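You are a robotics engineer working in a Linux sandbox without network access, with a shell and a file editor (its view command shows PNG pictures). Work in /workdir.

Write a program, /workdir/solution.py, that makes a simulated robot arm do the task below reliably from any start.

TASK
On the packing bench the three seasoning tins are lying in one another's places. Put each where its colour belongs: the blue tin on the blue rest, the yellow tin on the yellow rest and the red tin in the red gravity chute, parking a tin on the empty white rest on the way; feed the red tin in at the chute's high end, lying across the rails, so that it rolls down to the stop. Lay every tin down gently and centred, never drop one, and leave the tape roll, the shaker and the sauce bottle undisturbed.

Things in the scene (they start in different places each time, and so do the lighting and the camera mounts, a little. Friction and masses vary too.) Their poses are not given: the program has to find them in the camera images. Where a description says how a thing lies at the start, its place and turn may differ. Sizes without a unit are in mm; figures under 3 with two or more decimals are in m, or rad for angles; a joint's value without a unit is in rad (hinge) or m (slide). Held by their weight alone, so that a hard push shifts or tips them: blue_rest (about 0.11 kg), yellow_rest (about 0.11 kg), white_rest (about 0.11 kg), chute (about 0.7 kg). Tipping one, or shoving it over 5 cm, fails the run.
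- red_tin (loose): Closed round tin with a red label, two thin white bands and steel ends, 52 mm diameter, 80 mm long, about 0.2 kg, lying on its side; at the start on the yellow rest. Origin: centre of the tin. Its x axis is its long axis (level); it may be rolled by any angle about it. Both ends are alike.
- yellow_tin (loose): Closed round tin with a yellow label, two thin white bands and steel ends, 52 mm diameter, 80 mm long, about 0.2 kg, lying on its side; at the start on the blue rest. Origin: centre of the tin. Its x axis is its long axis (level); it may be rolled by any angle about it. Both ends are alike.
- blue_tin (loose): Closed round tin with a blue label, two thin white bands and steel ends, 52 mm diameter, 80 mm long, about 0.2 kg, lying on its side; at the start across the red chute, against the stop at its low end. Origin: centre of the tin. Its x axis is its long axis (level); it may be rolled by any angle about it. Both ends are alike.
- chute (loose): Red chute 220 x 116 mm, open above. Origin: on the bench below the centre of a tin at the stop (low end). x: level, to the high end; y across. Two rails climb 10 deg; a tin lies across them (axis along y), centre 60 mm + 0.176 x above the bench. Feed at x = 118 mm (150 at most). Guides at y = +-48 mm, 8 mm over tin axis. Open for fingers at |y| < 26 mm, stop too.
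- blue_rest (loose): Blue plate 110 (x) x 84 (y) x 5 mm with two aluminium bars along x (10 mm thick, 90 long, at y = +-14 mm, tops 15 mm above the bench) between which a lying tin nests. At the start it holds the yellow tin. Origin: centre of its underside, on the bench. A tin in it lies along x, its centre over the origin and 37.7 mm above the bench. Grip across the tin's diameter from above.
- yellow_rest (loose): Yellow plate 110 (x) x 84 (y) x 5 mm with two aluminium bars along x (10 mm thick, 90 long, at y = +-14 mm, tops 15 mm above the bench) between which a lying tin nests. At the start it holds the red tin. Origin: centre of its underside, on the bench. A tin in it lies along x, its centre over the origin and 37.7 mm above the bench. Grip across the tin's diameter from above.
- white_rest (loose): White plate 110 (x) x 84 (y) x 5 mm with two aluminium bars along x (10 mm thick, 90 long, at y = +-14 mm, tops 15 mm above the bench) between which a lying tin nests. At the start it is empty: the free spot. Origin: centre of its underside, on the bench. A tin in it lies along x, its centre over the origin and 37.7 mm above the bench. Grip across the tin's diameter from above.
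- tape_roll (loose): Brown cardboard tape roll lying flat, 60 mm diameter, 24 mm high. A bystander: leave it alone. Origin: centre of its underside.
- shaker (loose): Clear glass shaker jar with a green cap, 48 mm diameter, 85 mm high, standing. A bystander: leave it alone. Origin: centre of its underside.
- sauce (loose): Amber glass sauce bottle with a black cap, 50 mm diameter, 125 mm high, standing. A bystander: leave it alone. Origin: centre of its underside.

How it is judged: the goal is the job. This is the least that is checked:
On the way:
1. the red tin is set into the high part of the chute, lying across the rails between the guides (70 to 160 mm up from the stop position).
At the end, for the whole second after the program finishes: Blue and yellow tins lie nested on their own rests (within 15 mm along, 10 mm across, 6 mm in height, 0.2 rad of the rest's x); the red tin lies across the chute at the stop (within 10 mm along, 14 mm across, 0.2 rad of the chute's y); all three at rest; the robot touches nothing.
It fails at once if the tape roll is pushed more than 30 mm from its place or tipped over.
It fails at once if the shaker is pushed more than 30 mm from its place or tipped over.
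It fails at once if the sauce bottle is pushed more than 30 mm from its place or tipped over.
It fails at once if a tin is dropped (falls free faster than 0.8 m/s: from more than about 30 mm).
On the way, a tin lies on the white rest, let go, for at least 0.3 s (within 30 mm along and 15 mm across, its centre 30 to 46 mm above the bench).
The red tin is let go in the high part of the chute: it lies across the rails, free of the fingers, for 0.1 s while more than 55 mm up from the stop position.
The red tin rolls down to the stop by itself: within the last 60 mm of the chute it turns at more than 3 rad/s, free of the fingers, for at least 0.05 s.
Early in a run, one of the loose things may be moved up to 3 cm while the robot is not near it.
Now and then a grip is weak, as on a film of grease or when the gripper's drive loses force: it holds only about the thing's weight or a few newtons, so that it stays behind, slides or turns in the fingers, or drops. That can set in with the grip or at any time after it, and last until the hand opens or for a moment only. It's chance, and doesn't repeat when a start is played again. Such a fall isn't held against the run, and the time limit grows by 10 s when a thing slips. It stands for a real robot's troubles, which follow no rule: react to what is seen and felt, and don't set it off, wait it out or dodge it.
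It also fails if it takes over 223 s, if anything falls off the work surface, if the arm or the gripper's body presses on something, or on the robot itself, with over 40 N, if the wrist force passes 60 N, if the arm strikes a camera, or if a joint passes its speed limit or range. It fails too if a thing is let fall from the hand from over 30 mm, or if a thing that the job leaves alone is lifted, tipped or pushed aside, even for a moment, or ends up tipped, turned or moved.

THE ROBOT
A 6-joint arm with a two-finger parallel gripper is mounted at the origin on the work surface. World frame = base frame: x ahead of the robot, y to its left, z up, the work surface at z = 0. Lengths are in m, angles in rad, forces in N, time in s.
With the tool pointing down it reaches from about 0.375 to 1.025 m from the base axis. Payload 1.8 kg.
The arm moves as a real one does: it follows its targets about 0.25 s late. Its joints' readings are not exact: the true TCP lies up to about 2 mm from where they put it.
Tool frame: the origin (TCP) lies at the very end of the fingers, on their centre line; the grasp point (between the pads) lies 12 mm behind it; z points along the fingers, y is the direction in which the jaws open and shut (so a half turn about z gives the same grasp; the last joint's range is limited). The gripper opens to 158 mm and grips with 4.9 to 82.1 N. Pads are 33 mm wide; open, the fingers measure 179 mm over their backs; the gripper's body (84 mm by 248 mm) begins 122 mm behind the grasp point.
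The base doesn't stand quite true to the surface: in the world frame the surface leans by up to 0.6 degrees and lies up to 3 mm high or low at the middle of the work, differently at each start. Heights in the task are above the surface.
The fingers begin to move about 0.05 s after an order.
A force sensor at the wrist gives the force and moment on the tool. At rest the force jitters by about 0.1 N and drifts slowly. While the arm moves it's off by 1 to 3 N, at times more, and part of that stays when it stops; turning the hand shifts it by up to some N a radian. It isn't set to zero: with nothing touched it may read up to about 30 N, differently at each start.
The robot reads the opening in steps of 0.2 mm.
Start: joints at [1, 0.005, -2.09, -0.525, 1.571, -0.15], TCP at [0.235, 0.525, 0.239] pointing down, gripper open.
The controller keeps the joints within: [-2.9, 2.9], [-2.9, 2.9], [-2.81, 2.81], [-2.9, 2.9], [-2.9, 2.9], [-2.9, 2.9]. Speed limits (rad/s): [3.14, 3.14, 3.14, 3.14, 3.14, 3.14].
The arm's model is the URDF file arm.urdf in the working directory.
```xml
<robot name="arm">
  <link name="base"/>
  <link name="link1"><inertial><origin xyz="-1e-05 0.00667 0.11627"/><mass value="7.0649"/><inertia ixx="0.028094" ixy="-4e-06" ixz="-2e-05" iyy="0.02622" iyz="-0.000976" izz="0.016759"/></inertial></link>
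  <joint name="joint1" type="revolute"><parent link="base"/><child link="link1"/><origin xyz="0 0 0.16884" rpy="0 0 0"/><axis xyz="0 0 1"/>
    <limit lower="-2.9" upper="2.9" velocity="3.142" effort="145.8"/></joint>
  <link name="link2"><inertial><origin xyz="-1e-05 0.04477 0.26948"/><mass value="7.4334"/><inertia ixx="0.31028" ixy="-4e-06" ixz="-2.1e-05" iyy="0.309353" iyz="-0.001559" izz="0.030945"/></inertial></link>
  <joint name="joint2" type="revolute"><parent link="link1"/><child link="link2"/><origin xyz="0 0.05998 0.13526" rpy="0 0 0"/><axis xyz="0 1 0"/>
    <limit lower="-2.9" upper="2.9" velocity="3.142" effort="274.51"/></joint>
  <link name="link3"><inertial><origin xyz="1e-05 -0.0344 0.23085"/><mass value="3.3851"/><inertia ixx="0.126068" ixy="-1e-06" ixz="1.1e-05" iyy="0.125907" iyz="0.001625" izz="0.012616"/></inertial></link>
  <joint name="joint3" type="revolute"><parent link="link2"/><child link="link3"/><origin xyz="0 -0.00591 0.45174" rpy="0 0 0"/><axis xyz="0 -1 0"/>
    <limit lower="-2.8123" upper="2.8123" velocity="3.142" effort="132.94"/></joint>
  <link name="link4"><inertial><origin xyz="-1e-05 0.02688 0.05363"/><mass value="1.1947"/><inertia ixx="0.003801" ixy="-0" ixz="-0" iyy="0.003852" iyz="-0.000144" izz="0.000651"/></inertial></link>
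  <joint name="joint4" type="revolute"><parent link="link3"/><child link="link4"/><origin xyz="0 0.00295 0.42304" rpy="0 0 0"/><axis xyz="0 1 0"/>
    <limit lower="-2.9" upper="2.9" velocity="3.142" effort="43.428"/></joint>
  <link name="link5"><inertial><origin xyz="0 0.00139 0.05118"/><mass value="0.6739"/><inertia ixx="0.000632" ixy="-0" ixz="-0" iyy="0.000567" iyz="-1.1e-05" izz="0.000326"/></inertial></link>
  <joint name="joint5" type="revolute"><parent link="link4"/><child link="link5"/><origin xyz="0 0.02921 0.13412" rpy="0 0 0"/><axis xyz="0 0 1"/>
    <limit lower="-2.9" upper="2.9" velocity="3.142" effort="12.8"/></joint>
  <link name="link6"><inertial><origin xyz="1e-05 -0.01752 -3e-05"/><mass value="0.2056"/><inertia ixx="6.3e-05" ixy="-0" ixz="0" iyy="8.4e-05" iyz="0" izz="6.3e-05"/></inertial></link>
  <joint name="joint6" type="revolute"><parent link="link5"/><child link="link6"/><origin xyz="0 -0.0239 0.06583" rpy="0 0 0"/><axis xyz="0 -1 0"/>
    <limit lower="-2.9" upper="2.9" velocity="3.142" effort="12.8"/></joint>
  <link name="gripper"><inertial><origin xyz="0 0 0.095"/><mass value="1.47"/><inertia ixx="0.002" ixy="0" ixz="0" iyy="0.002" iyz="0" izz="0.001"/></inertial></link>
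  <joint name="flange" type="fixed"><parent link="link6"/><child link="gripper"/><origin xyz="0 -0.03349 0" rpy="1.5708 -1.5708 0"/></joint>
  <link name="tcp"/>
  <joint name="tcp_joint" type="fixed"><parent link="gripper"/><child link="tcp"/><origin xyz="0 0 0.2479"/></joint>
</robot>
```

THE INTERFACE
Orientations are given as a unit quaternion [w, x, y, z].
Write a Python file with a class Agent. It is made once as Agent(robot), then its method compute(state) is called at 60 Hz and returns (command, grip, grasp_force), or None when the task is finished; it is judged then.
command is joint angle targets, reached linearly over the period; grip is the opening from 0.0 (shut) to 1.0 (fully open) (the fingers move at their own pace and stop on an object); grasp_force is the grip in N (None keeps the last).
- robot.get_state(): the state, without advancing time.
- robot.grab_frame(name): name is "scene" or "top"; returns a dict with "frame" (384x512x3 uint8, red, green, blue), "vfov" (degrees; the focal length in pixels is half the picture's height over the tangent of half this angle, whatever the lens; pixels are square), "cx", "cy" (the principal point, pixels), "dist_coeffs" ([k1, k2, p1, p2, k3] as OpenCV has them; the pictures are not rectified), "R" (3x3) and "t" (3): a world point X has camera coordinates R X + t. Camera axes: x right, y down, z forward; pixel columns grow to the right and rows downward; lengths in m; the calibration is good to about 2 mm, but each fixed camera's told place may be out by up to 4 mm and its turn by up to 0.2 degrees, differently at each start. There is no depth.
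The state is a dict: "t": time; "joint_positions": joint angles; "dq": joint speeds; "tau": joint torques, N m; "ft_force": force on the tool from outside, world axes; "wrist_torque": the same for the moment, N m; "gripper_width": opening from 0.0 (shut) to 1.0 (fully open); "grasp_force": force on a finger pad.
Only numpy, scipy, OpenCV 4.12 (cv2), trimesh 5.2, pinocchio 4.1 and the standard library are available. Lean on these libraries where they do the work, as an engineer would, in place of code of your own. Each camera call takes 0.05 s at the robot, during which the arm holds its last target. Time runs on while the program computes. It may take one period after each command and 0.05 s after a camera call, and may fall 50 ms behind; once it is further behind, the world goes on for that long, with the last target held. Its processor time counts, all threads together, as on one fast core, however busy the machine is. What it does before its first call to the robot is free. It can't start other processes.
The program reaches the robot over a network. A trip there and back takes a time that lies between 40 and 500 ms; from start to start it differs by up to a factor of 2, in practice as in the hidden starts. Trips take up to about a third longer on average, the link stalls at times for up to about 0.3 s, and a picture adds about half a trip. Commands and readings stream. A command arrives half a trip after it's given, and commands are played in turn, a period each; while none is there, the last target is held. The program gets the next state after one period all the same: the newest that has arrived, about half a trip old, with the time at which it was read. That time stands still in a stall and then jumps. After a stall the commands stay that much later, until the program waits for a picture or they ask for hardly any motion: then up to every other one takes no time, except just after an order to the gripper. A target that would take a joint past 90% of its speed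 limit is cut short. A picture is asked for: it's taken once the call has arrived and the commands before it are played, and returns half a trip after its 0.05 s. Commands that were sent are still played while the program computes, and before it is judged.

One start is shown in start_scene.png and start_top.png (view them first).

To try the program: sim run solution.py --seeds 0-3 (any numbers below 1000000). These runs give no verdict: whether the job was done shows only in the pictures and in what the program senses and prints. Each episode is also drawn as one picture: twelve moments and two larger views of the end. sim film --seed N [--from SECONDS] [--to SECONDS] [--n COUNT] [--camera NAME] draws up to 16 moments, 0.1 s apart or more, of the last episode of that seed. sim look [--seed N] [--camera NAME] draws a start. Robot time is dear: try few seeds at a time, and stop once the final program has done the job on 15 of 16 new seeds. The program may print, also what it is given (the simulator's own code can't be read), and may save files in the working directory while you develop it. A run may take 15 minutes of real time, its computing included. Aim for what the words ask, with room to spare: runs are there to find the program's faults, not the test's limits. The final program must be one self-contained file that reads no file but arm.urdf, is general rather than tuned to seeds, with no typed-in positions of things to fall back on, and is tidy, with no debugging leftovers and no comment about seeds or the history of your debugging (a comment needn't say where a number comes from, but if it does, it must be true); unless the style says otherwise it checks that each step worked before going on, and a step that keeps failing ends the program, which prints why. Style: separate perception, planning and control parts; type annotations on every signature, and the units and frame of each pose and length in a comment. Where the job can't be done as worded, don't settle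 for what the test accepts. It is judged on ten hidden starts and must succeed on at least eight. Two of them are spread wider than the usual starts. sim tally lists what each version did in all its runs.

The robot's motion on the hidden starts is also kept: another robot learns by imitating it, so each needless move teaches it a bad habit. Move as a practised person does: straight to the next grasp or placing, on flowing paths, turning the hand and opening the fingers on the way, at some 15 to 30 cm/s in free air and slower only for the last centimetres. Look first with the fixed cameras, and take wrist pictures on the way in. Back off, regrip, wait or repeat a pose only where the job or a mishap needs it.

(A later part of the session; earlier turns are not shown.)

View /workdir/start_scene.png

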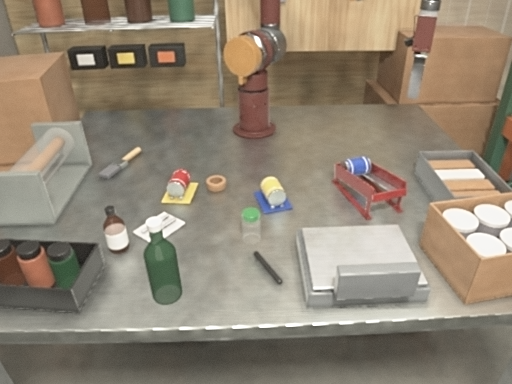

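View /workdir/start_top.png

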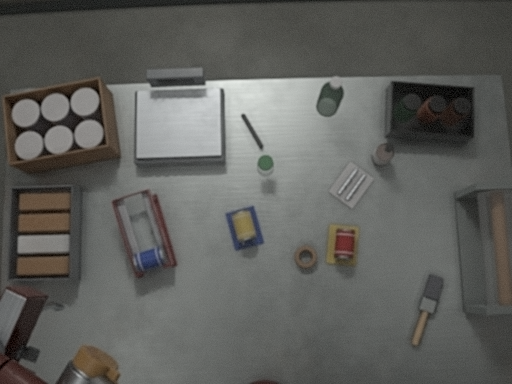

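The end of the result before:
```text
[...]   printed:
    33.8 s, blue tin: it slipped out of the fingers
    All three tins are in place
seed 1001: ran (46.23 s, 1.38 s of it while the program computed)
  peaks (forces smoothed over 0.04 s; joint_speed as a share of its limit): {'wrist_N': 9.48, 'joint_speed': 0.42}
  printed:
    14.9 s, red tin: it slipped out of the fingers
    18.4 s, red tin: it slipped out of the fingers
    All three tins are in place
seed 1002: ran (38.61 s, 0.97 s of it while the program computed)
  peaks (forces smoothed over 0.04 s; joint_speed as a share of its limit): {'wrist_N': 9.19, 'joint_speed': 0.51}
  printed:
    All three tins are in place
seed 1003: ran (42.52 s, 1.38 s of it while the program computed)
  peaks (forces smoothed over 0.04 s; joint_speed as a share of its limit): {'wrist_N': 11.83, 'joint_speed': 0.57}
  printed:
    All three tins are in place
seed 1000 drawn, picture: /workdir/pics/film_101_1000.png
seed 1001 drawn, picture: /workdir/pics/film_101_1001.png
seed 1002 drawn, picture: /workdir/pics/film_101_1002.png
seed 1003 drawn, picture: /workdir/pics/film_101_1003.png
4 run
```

```bash
cd /workdir && ls pics | tail -8; sim tally | tail -20; python3 -c "
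import cv2,glob,numpy as np
fs=sorted(glob.glob('pics/film_*_100[0-3].png'));print(fs)
ims=[cv2.imread(f)[675:] for f in fs]
print(ims[0].shape)
cv2.imwrite('m.png',np.vstack([cv2.resize(i,None,fx=0.8,fy=0.8) for i in ims]))"
```

View /workdir/m.png

```text
look_2.png
look_3.png
look_4.png
p2.png
part_0_5.png
plot.png
z1.png
z2.png
versions 1-3: 65 runs
version 4, cap2.py: 8 runs, on seeds 16-23; peak wrist force 3 N, highest fall 0 mm, largest shift of a thing to be left alone 0 mm
version 5, dev.py: 1 runs, on seeds 0; peak wrist force 18 N, highest fall 0 mm, largest shift of a thing to be left alone 2 mm
version 6, dev.py: 4 runs, on seeds 1-4; peak wrist force 14 N, highest fall 0 mm, largest shift of a thing to be left alone 4 mm
version 7, drop.py: 1 runs, on seeds 5; peak wrist force 13 N, highest fall 58 mm, largest shift of a thing to be left alone 3 mm
version 8, dev.py: 6 runs, on seeds 6-11; peak wrist force 16 N, highest fall 0 mm, largest shift of a thing to be left alone 3 mm
version 9, drop.py: 6 runs, on seeds 12-17; peak wrist force 30 N, highest fall 125 mm, largest shift of a thing to be left alone 2 mm
version 10, s0.py: 1 runs, on seeds 6; peak wrist force 5 N, highest fall 0 mm, largest shift of a thing to be left alone 0 mm
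version 11, s1.py: 1 runs, on seeds 9; peak wrist force 21 N, highest fall 1 mm, largest shift of a thing to be left alone 1 mm
version 12, s0.py: 1 runs, on seeds 6; peak wrist force 5 N, highest fall 0 mm, largest shift of a thing to be left alone 0 mm
version 13, s0.py: 1 runs, on seeds 6; peak wrist force 10 N, highest fall 0 mm, largest shift of a thing to be left alone 0 mm
version 14, s0.py: 2 runs, on seeds 6; peak wrist force 11 N, highest fall 0 mm, largest shift of a thing to be left alone 1 mm
version 15, solution.py as it stands: 4 runs, on seeds 1000-1003; peak wrist force 12 N, highest fall 0 mm, largest shift of a thing to be left alone 4 mm
['pics/film_101_1000.png', 'pics/film_101_1001.png', 'pics/film_101_1002.png', 'pics/film_101_1003.png']
(450, 1200, 3)
```

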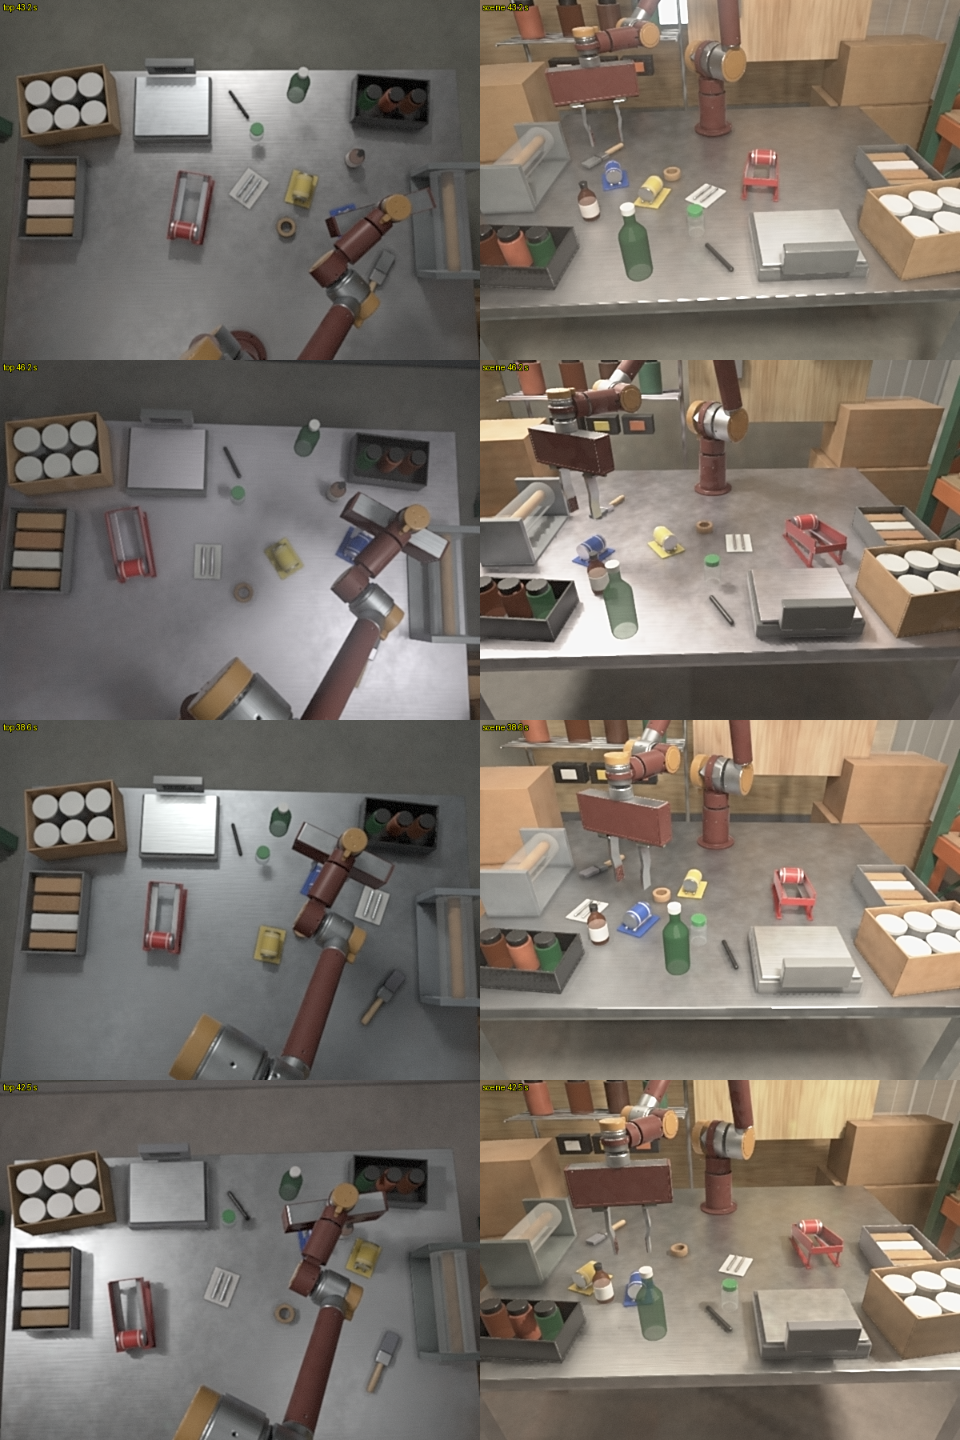

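```bash
cd /workdir && sim tally --help 2>&1 | head; sim --help 2>&1 | head -30; sim run solution.py --seeds 1004-1005 2>&1 | tail -30; sim tally | tail -1
```

```text
usage: sim tally [-h] [program]

positional arguments:
  program

options:
  -h, --help  show this help message and exit
usage: sim [-h] {run,look,film,tally} ...

positional arguments:
  {run,look,film,tally}

options:
  -h, --help            show this help message and exit
seed 1004: ran (37.13 s, 1.07 s of it while the program computed)
  peaks (forces smoothed over 0.04 s; joint_speed as a share of its limit): {'wrist_N': 12.58, 'joint_speed': 0.58}
  printed:
    All three tins are in place
seed 1005: ran (39.4 s, 1.09 s of it while the program computed)
  peaks (forces smoothed over 0.04 s; joint_speed as a share of its limit): {'wrist_N': 11.63, 'joint_speed': 0.42}
  printed:
    All three tins are in place
seed 1004 drawn, picture: /workdir/pics/film_103_1004.png
seed 1005 drawn, picture: /workdir/pics/film_103_1005.png
2 run
version 15, solution.py as it stands: 6 runs, on seeds 1000-1005; peak wrist force 13 N, highest fall 0 mm, largest shift of a thing to be left alone 4 mm
```

```bash
cd /workdir && for s in 1000 1001 1002 1003 1004 1005; do sim look --seed $s --camera top; done; sim film --help
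```

```text
picture: /workdir/pics/look_5.png
picture: /workdir/pics/look_6.png
picture: /workdir/pics/look_7.png
picture: /workdir/pics/look_8.png
picture: /workdir/pics/look_9.png
picture: /workdir/pics/look_10.png
usage: sim film [-h] [--seed SEED] [--from START] [--to STOP] [--n N]
                [--camera CAMERA]

options:
  -h, --help       show this help message and exit
  --seed SEED
  --from START
  --to STOP
  --n N
  --camera CAMERA
```

```bash
cd /workdir && python3 -c "
import cv2,glob,numpy as np
out=[]
for k,s in enumerate(range(1000,1006)):
    a=cv2.imread(f'pics/look_{5+k}.png'); b=cv2.imread(glob.glob(f'pics/film_*_{s}.png')[0])[675:,:600]
    print(a.shape)
    a=cv2.resize(a,(600,450),interpolation=cv2.INTER_AREA)
    d=np.clip(128+3*(b.astype(int)-a.astype(int)),0,255).astype(np.uint8)
    out.append(cv2.resize(d[50:370,100:560],None,fx=1.5,fy=1.5))
cv2.imwrite('m.png',np.vstack([np.hstack(out[i:i+2]) for i in (0,2,4)]))"
```

View /workdir/m.png

```text
(384, 512, 3)
(384, 512, 3)
(384, 512, 3)
(384, 512, 3)
(384, 512, 3)
(384, 512, 3)
```

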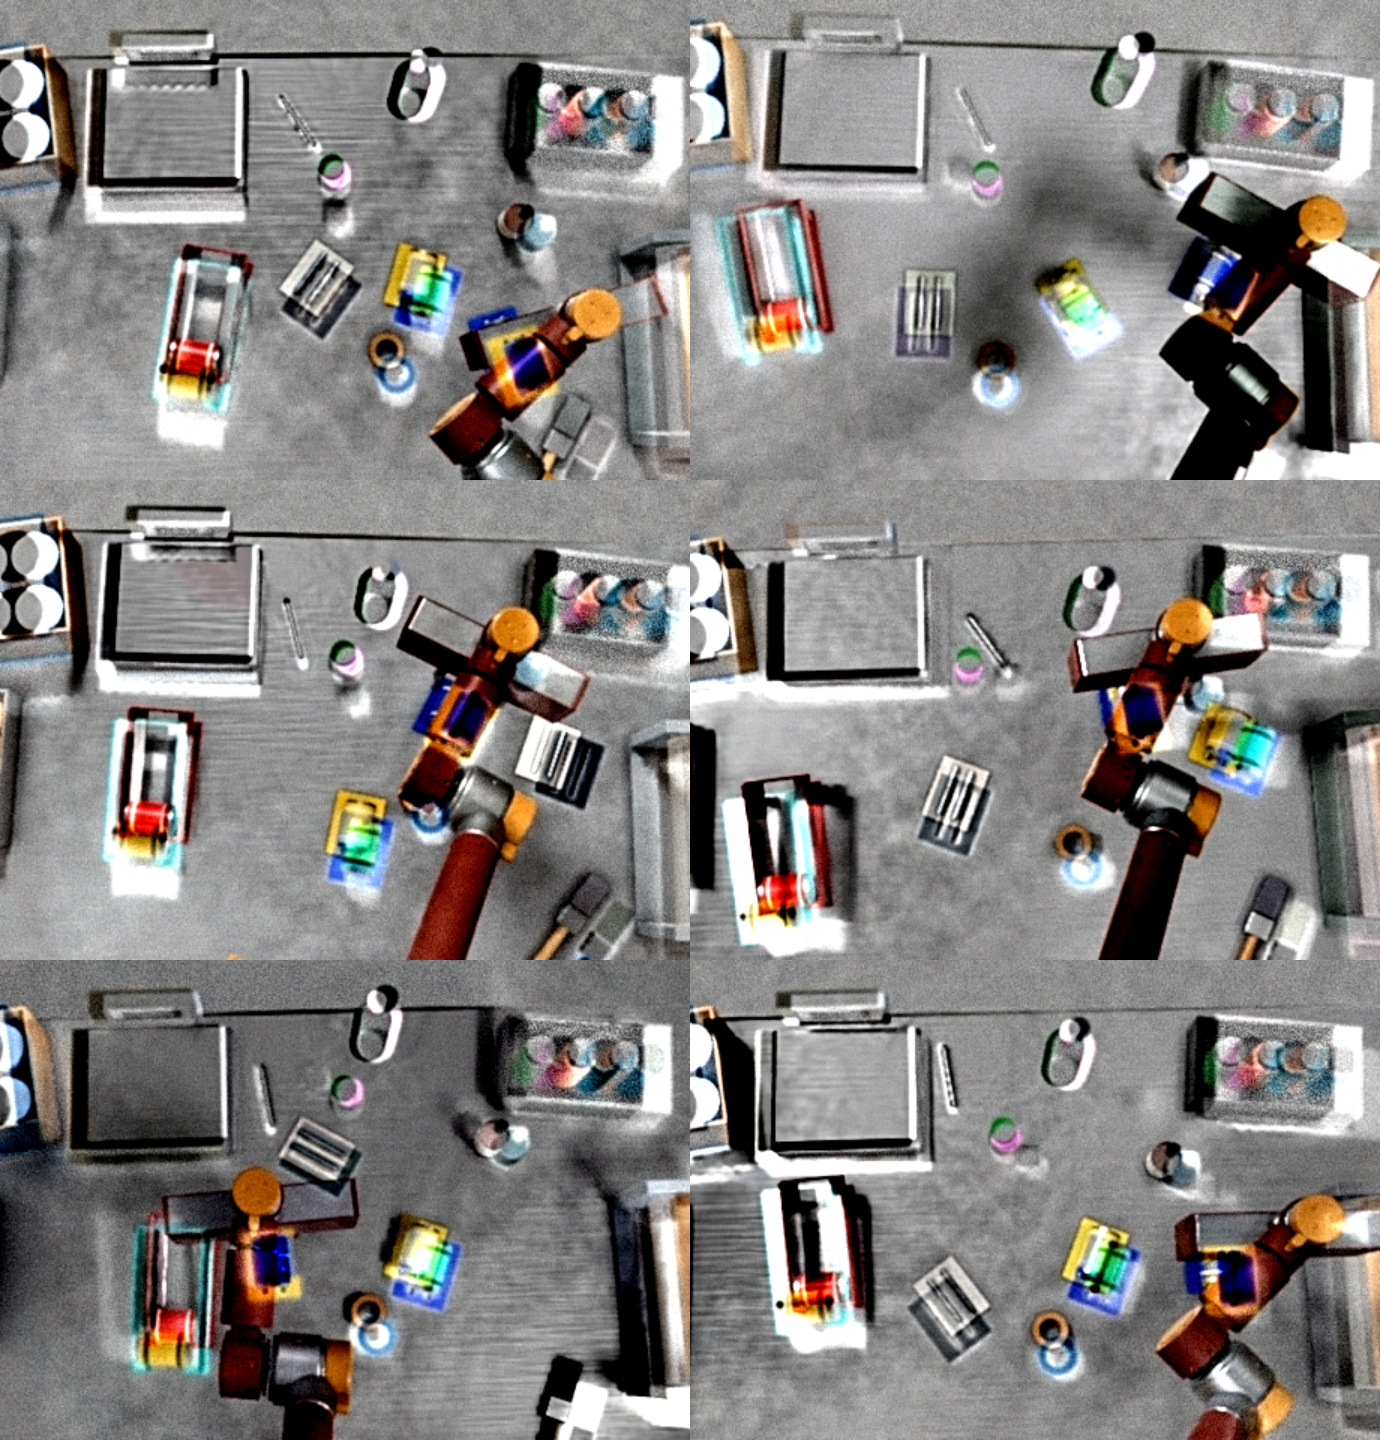

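```bash
cd /workdir && for s in 1000 1001 1002 1003; do sim film --seed $s --n 2 --camera top; done; python3 -c "
import cv2,glob,os
f=max(glob.glob('pics/*.png'),key=os.path.getmtime);print(f,cv2.imread(f).shape)"
```

```text
picture: /workdir/pics/part_1_1000.png
picture: /workdir/pics/part_2_1001.png
picture: /workdir/pics/part_3_1002.png
picture: /workdir/pics/part_4_1003.png
pics/part_4_1003.png (450, 1200, 3)
```

```bash
cd /workdir && python3 -c "
import cv2,glob,numpy as np
out=[]
for k,s in enumerate(range(1000,1004)):
    i=cv2.imread(f'pics/part_{k+1}_{s}.png'); a,b=i[:,:600],i[:,600:]
    d=np.clip(128+3*(b.astype(int)-a.astype(int)),0,255).astype(np.uint8)
    out.append(cv2.resize(d[50:370,100:560],None,fx=1.5,fy=1.5))
cv2.imwrite('m.png',np.vstack([np.hstack(out[i:i+2]) for i in (0,2)]))"
```

View /workdir/m.png

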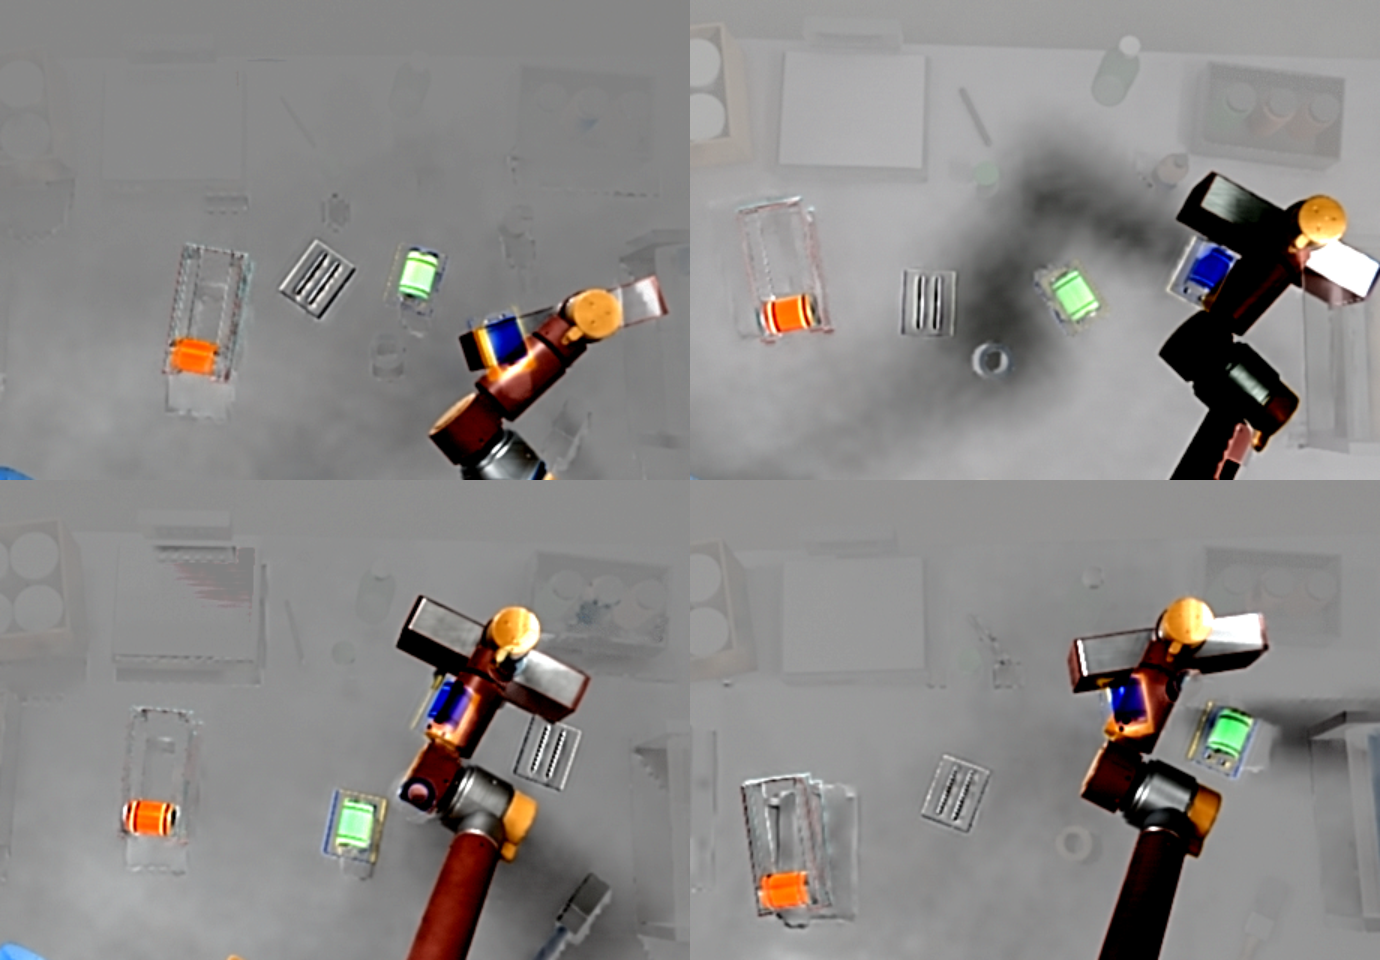

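```bash
cd /workdir && python3 -c "
import cv2,numpy as np
i=cv2.imread('pics/part_2_1001.png'); a,b=i[:,:600],i[:,600:]
x,y=300,290
ca,cb=[m[y-30:y+30,x-30:x+30] for m in (a,b)]
def cen(c):
    c=c.astype(float); w=np.clip((c[...,2]-c[...,0])/(c.sum(2)+1)-0.02,0,None); yy,xx=np.mgrid[:60,:60]; return (w*xx).sum()/w.sum(),(w*yy).sum()/w.sum()
print(cen(ca),cen(cb))
cv2.imwrite('m.png',cv2.resize(np.hstack([ca,cb]),None,fx=8,fy=8,interpolation=cv2.INTER_NEAREST))"
```

View /workdir/m.png

View /workdir/pics/film_101_1001.png

```text
(np.float64(33.64128663799344), np.float64(30.41345019487479)) (np.float64(33.70422696061255), np.float64(30.287652694470715))
```

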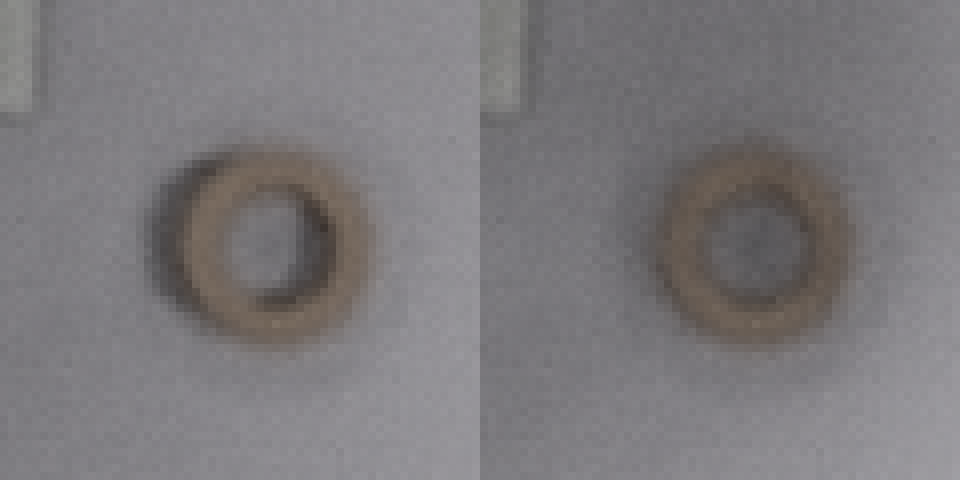

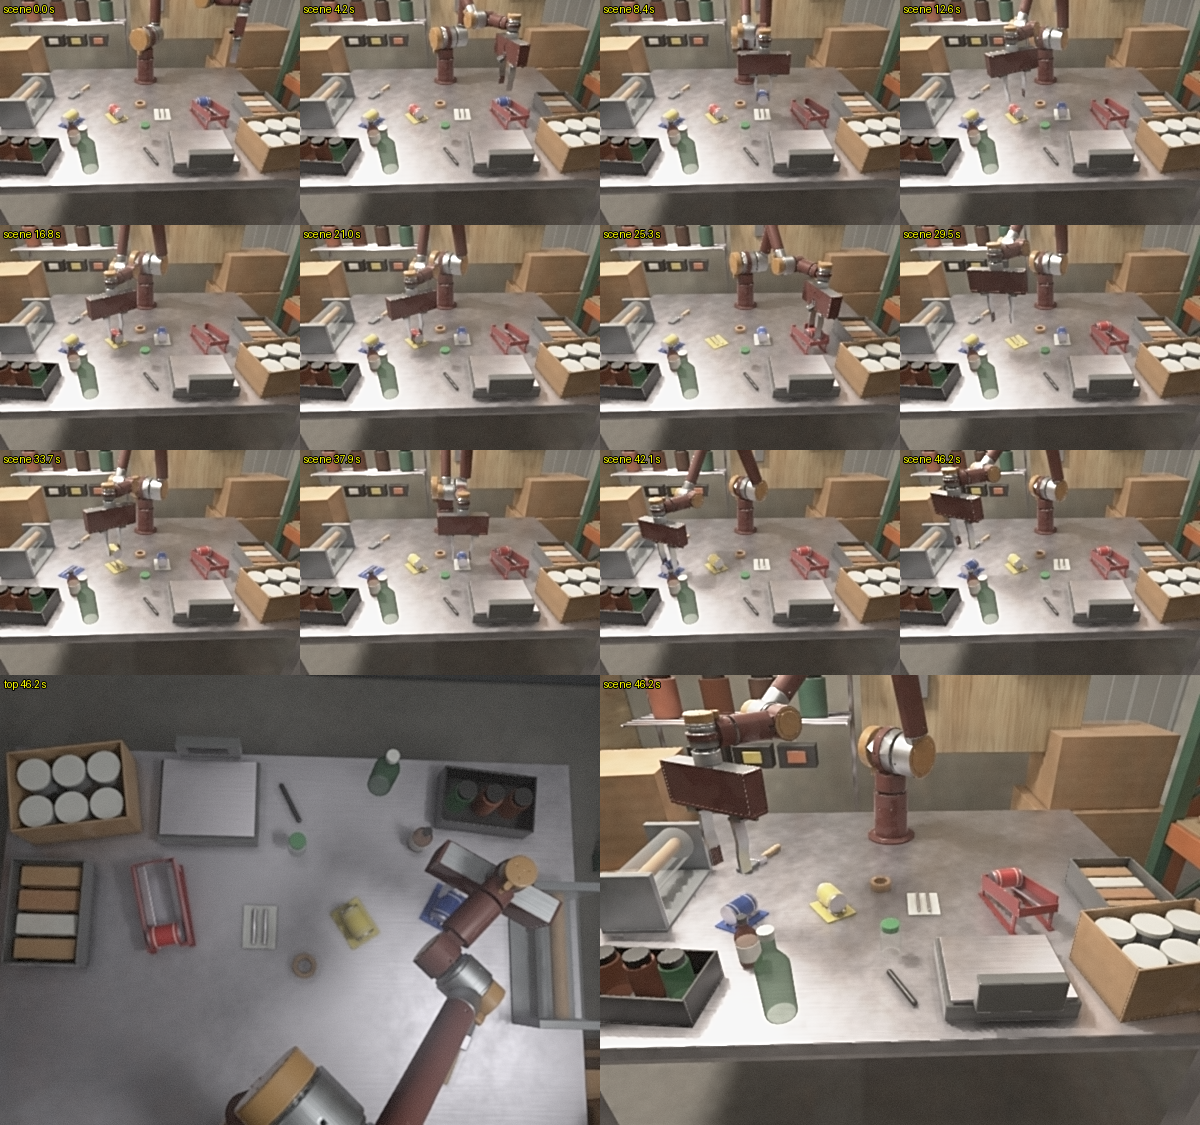

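```bash
cd /workdir && sim run solution.py --seeds 1006-1010 2>&1 | grep -v drawn; sim tally | tail -1; cat > ends.py <<'E'
import cv2,glob,sys,numpy as np
ims=[cv2.imread(sorted(glob.glob(f'pics/film_*_{s}.png'))[-1])[675:] for s in range(int(sys.argv[1]),int(sys.argv[2])+1)]
cv2.imwrite('m.png',np.vstack([np.hstack([i[100:340,60:560],i[120:360,660:1160]]) for i in ims]))
E
python3 ends.py 1004 1010
```

View /workdir/m.png

```text
seed 1006: ran (40.88 s, 1.27 s of it while the program computed)
  peaks (forces smoothed over 0.04 s; joint_speed as a share of its limit): {'wrist_N': 11.85, 'joint_speed': 0.38}
  printed:
    All three tins are in place
seed 1007: ran (37.85 s, 1.32 s of it while the program computed)
  peaks (forces smoothed over 0.04 s; joint_speed as a share of its limit): {'wrist_N': 11.57, 'joint_speed': 0.43}
  printed:
    All three tins are in place
seed 1008: ran (43.59 s, 1.29 s of it while the program computed)
  peaks (forces smoothed over 0.04 s; joint_speed as a share of its limit): {'wrist_N': 17.82, 'joint_speed': 0.43}
  printed:
    All three tins are in place
seed 1009: ran (43.07 s, 1.16 s of it while the program computed)
  peaks (forces smoothed over 0.04 s; joint_speed as a share of its limit): {'wrist_N': 15.3, 'joint_speed': 0.57}
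  printed:
    All three tins are in place
seed 1010: ran (39.02 s, 1.48 s of it while the program computed)
  peaks (forces smoothed over 0.04 s; joint_speed as a share of its limit): {'wrist_N': 11.23, 'joint_speed': 0.42}
  printed:
    All three tins are in place
5 run
version 15, solution.py as it stands: 11 runs, on seeds 1000-1010; peak wrist force 18 N, highest fall 0 mm, largest shift of a thing to be left alone 4 mm
```

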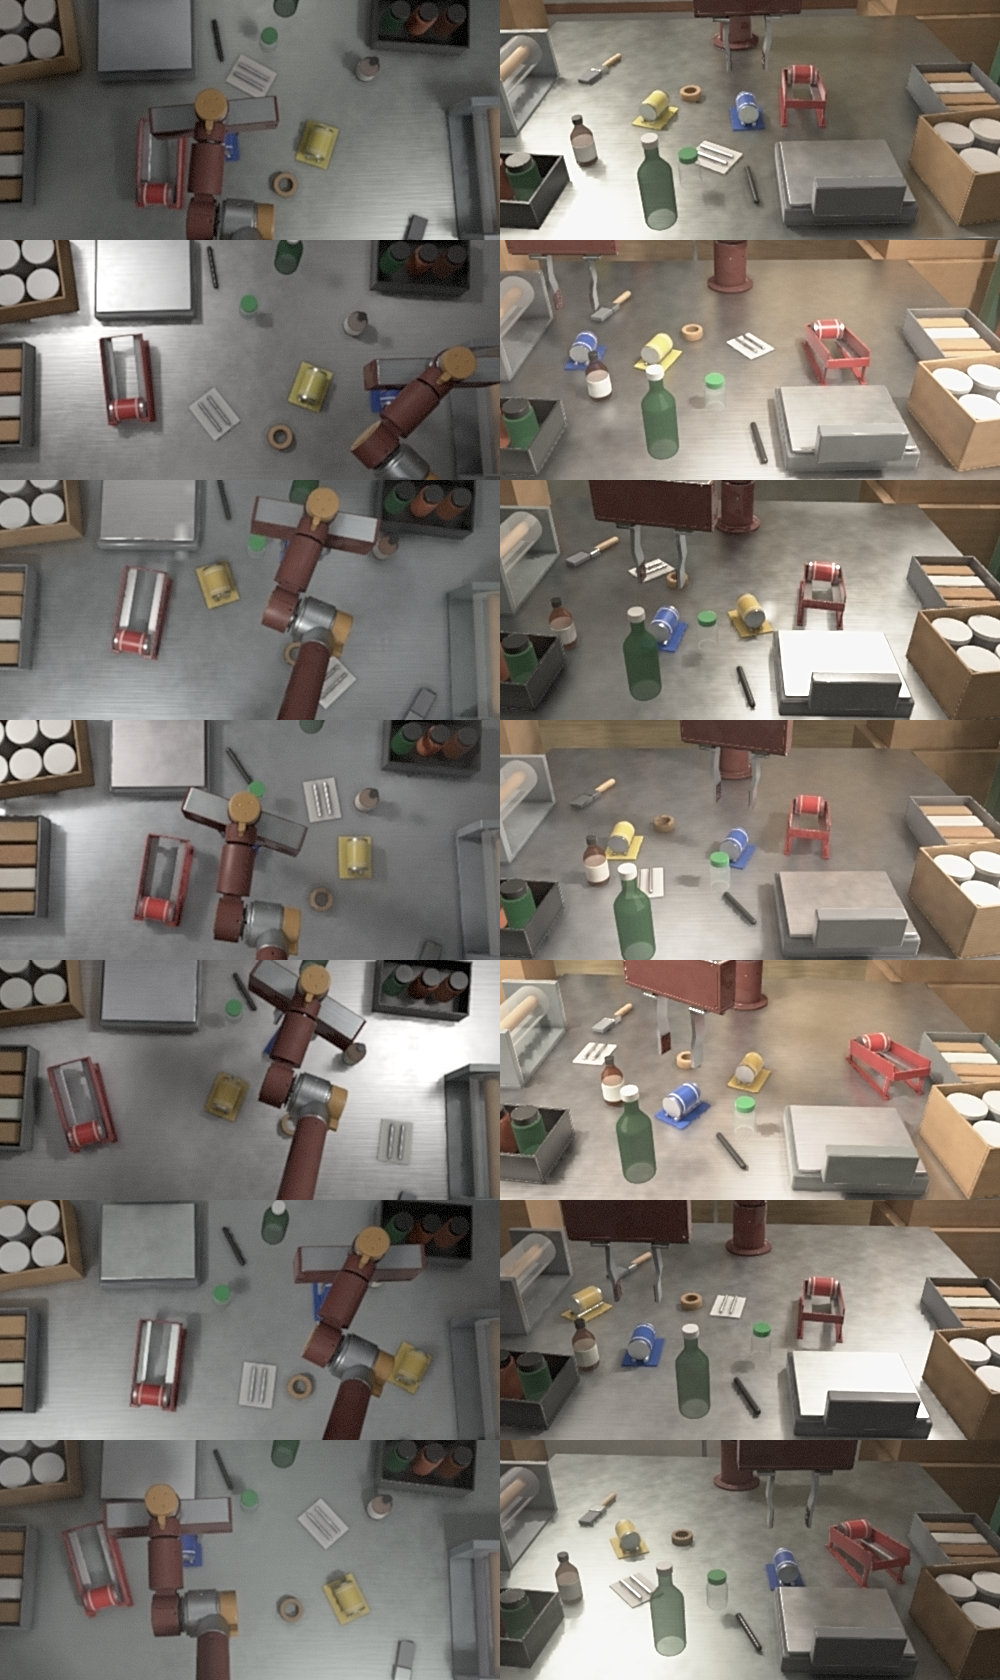

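```bash
cd /workdir && sim run solution.py --seeds 1011-1015 2>&1 | grep -v drawn; sim tally | tail -1; python3 ends.py 1011 1015
```

View /workdir/m.png

```text
seed 1011: ran (37.21 s, 1.68 s of it while the program computed)
  peaks (forces smoothed over 0.04 s; joint_speed as a share of its limit): {'wrist_N': 12.98, 'joint_speed': 0.38}
  printed:
    All three tins are in place
seed 1012: ran (41.92 s, 1.48 s of it while the program computed)
  peaks (forces smoothed over 0.04 s; joint_speed as a share of its limit): {'wrist_N': 13.06, 'joint_speed': 0.41}
  printed:
    All three tins are in place
seed 1013: ran (38.62 s, 1.52 s of it while the program computed)
  peaks (forces smoothed over 0.04 s; joint_speed as a share of its limit): {'wrist_N': 10.31, 'joint_speed': 0.51}
  printed:
    All three tins are in place
seed 1014: ran (37.01 s, 1.43 s of it while the program computed)
  peaks (forces smoothed over 0.04 s; joint_speed as a share of its limit): {'wrist_N': 15.79, 'joint_speed': 0.57}
  printed:
    All three tins are in place
seed 1015: ran (37.59 s, 1.19 s of it while the program computed)
  peaks (forces smoothed over 0.04 s; joint_speed as a share of its limit): {'wrist_N': 12.91, 'joint_speed': 0.56}
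  printed:
    All three tins are in place
5 run
version 15, solution.py as it stands: 16 runs, on seeds 1000-1015; peak wrist force 18 N, highest fall 0 mm, largest shift of a thing to be left alone 4 mm
```

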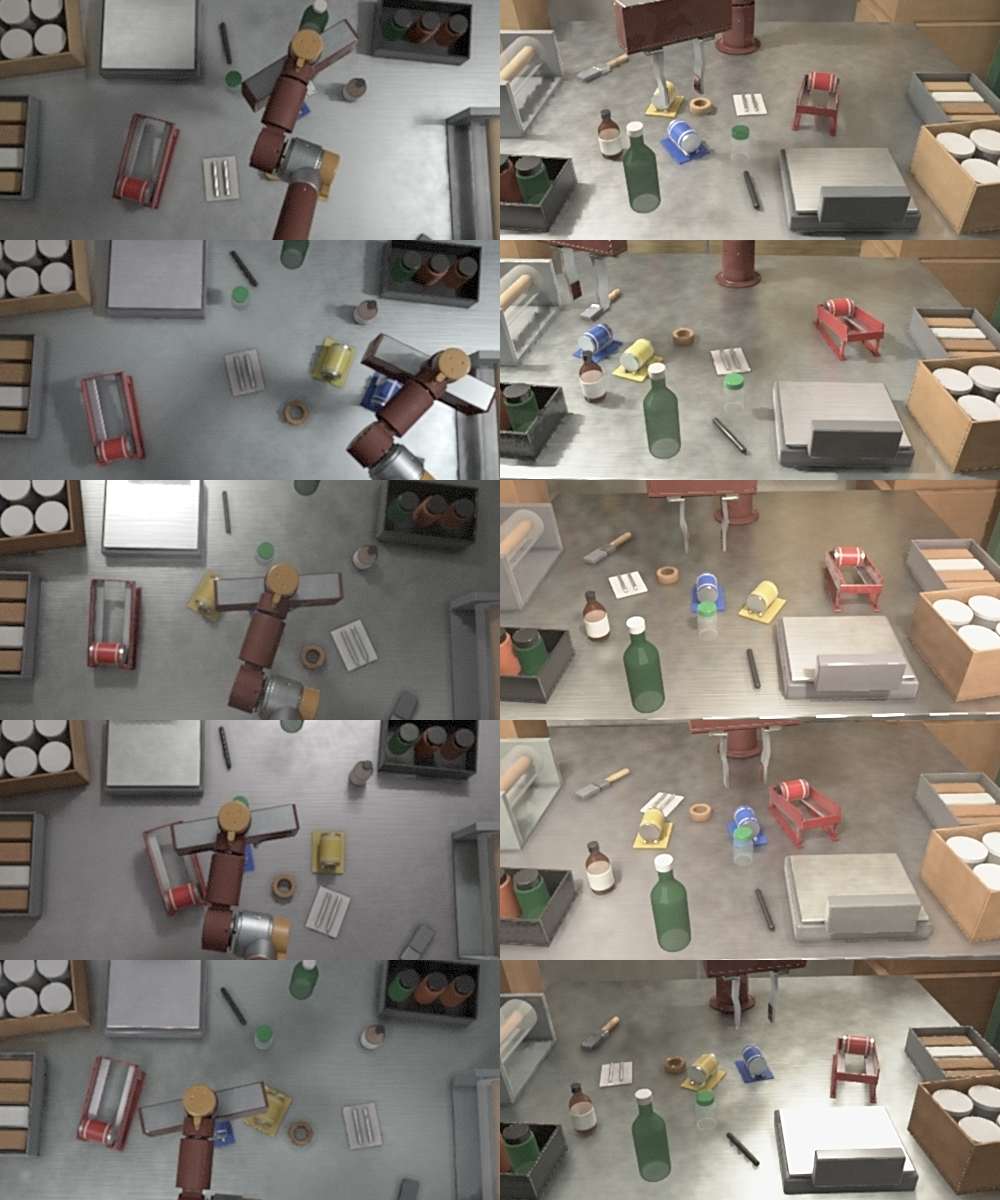

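```bash
cd /workdir && grep -nEi "dbg|seed|debug|todo|pickle|open\(" solution.py; grep -nE "^(import|from) " solution.py; wc -l solution.py; python3 - <<'E'
import ast
t=ast.parse(open('solution.py').read())
print([ (n.name,n.lineno) for n in ast.walk(t) if isinstance(n,ast.FunctionDef) and (n.returns is None or any(a.annotation is None and a.arg not in('self','cls') for a in n.args.args+n.args.kwonlyargs))])
E
sim film --seed 1014 --from 15.5 --to 21.5 --n 16 --camera scene
```

```text
10:from __future__ import annotations
12:from collections import deque
13:from dataclasses import dataclass
14:from functools import cached_property
15:from itertools import islice
16:from typing import Any, Callable, Generator, Iterable, Iterator, Sequence
18:import cv2
19:import numpy as np
20:import pinocchio as pin
21:from scipy.ndimage import uniform_filter1d
22:from scipy.optimize import least_squares
23:from scipy.spatial import ConvexHull
24:from scipy.spatial.transform import Rotation, Slerp
1354 solution.py
[]
picture: /workdir/pics/part_5_1014.png
```

View /workdir/pics/part_5_1014.png

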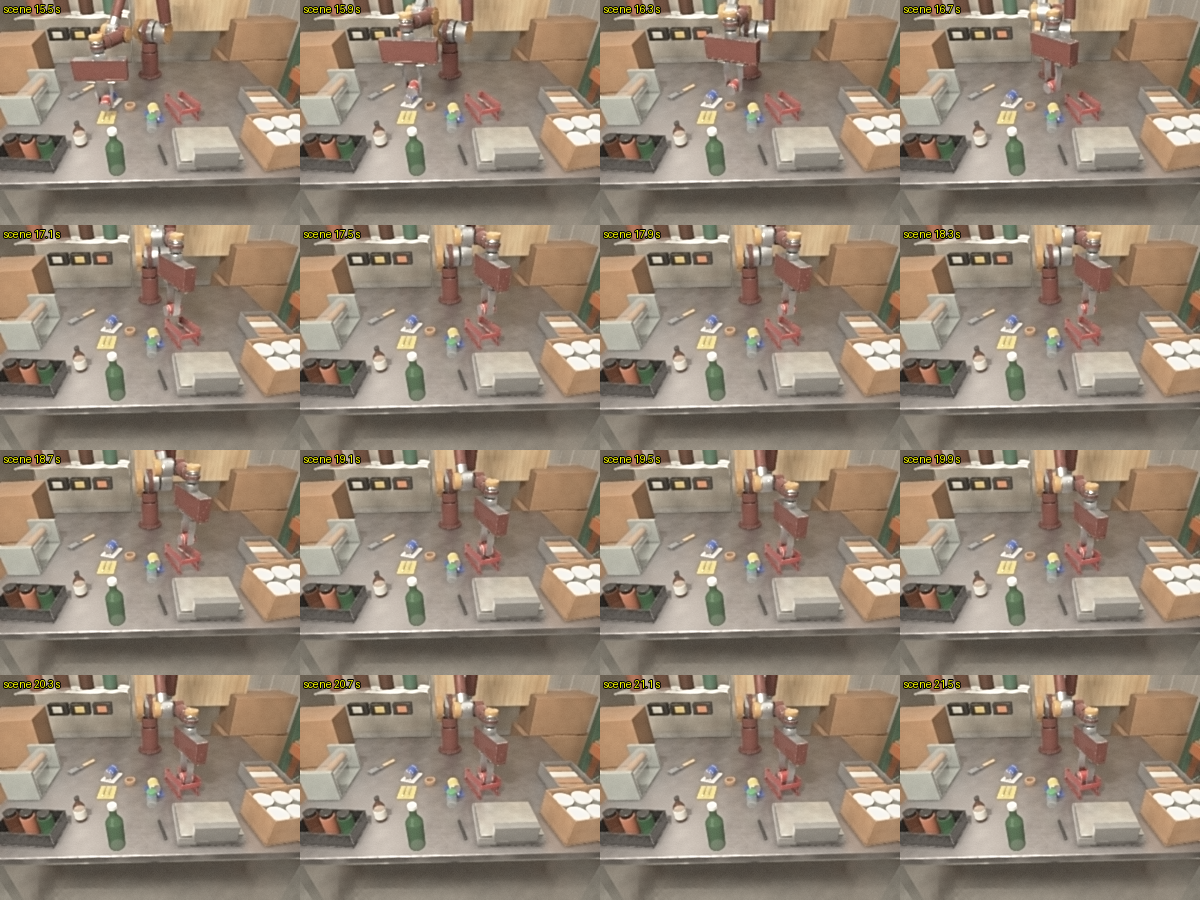

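```bash
cd /workdir && sim film --seed 1014 --from 21.5 --to 23.0 --n 16 --camera scene && python3 -c "
import cv2,numpy as np
i=cv2.imread('pics/part_6_1014.png')
c=[cv2.resize(i[r*225+70:r*225+135,k*300+150:k*300+220],None,fx=4.5,fy=4.5,interpolation=cv2.INTER_CUBIC) for r in range(4) for k in range(4)]
cv2.imwrite('m.png',np.vstack([np.hstack(c[r*4:r*4+4]) for r in range(4)]))"; grep -n -i -A32 "def .*feed" solution.py | head -90
```

View /workdir/m.png

```text
picture: /workdir/pics/part_6_1014.png
```

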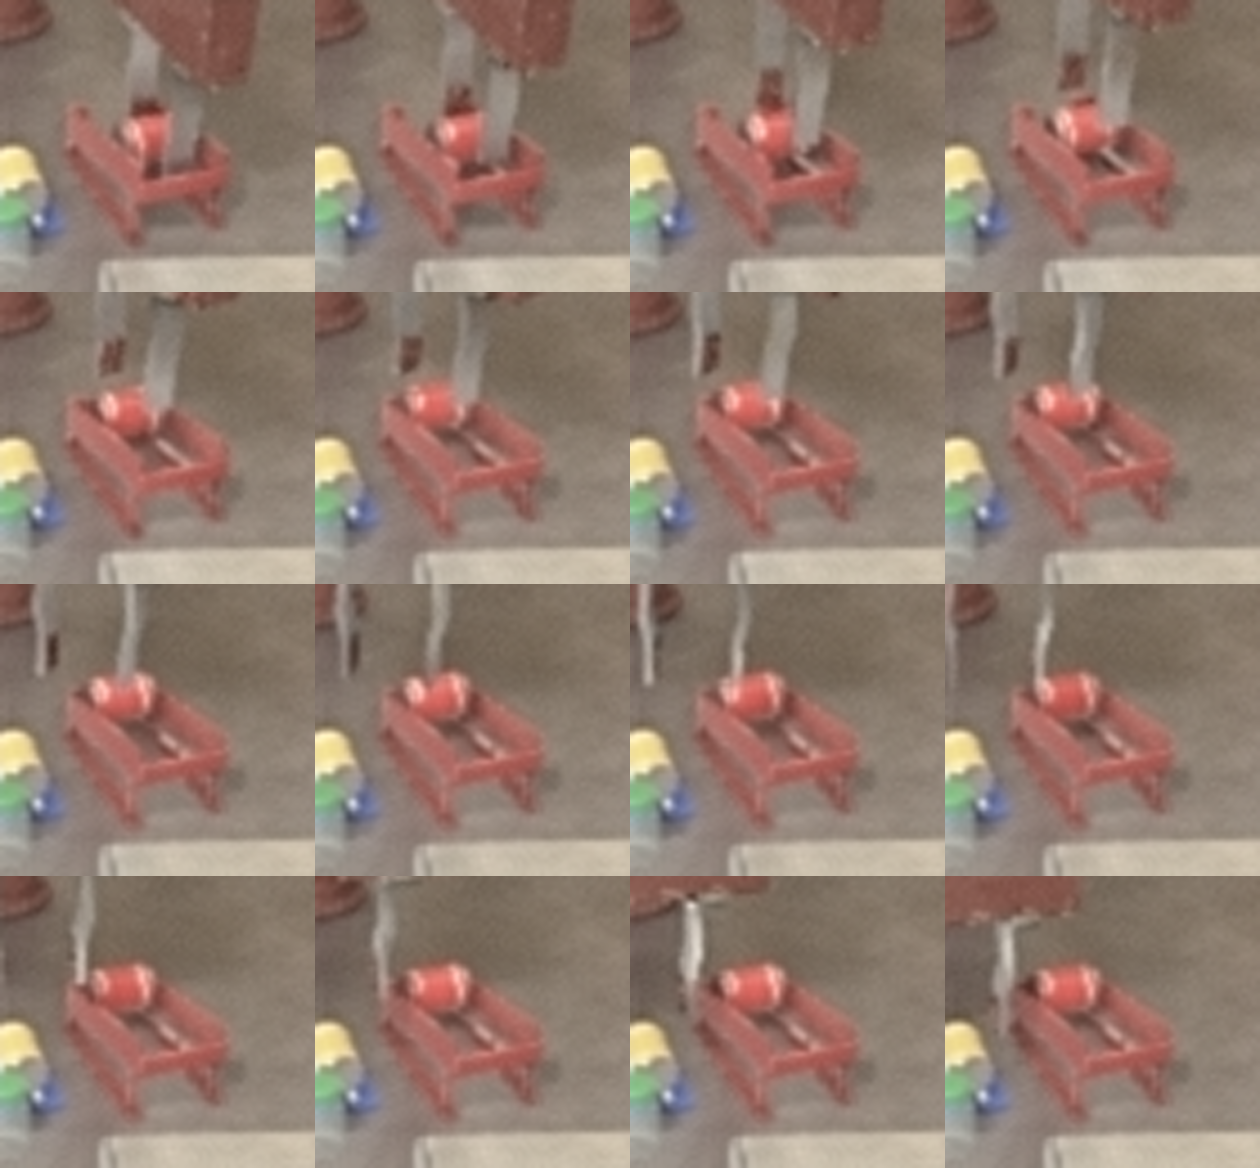

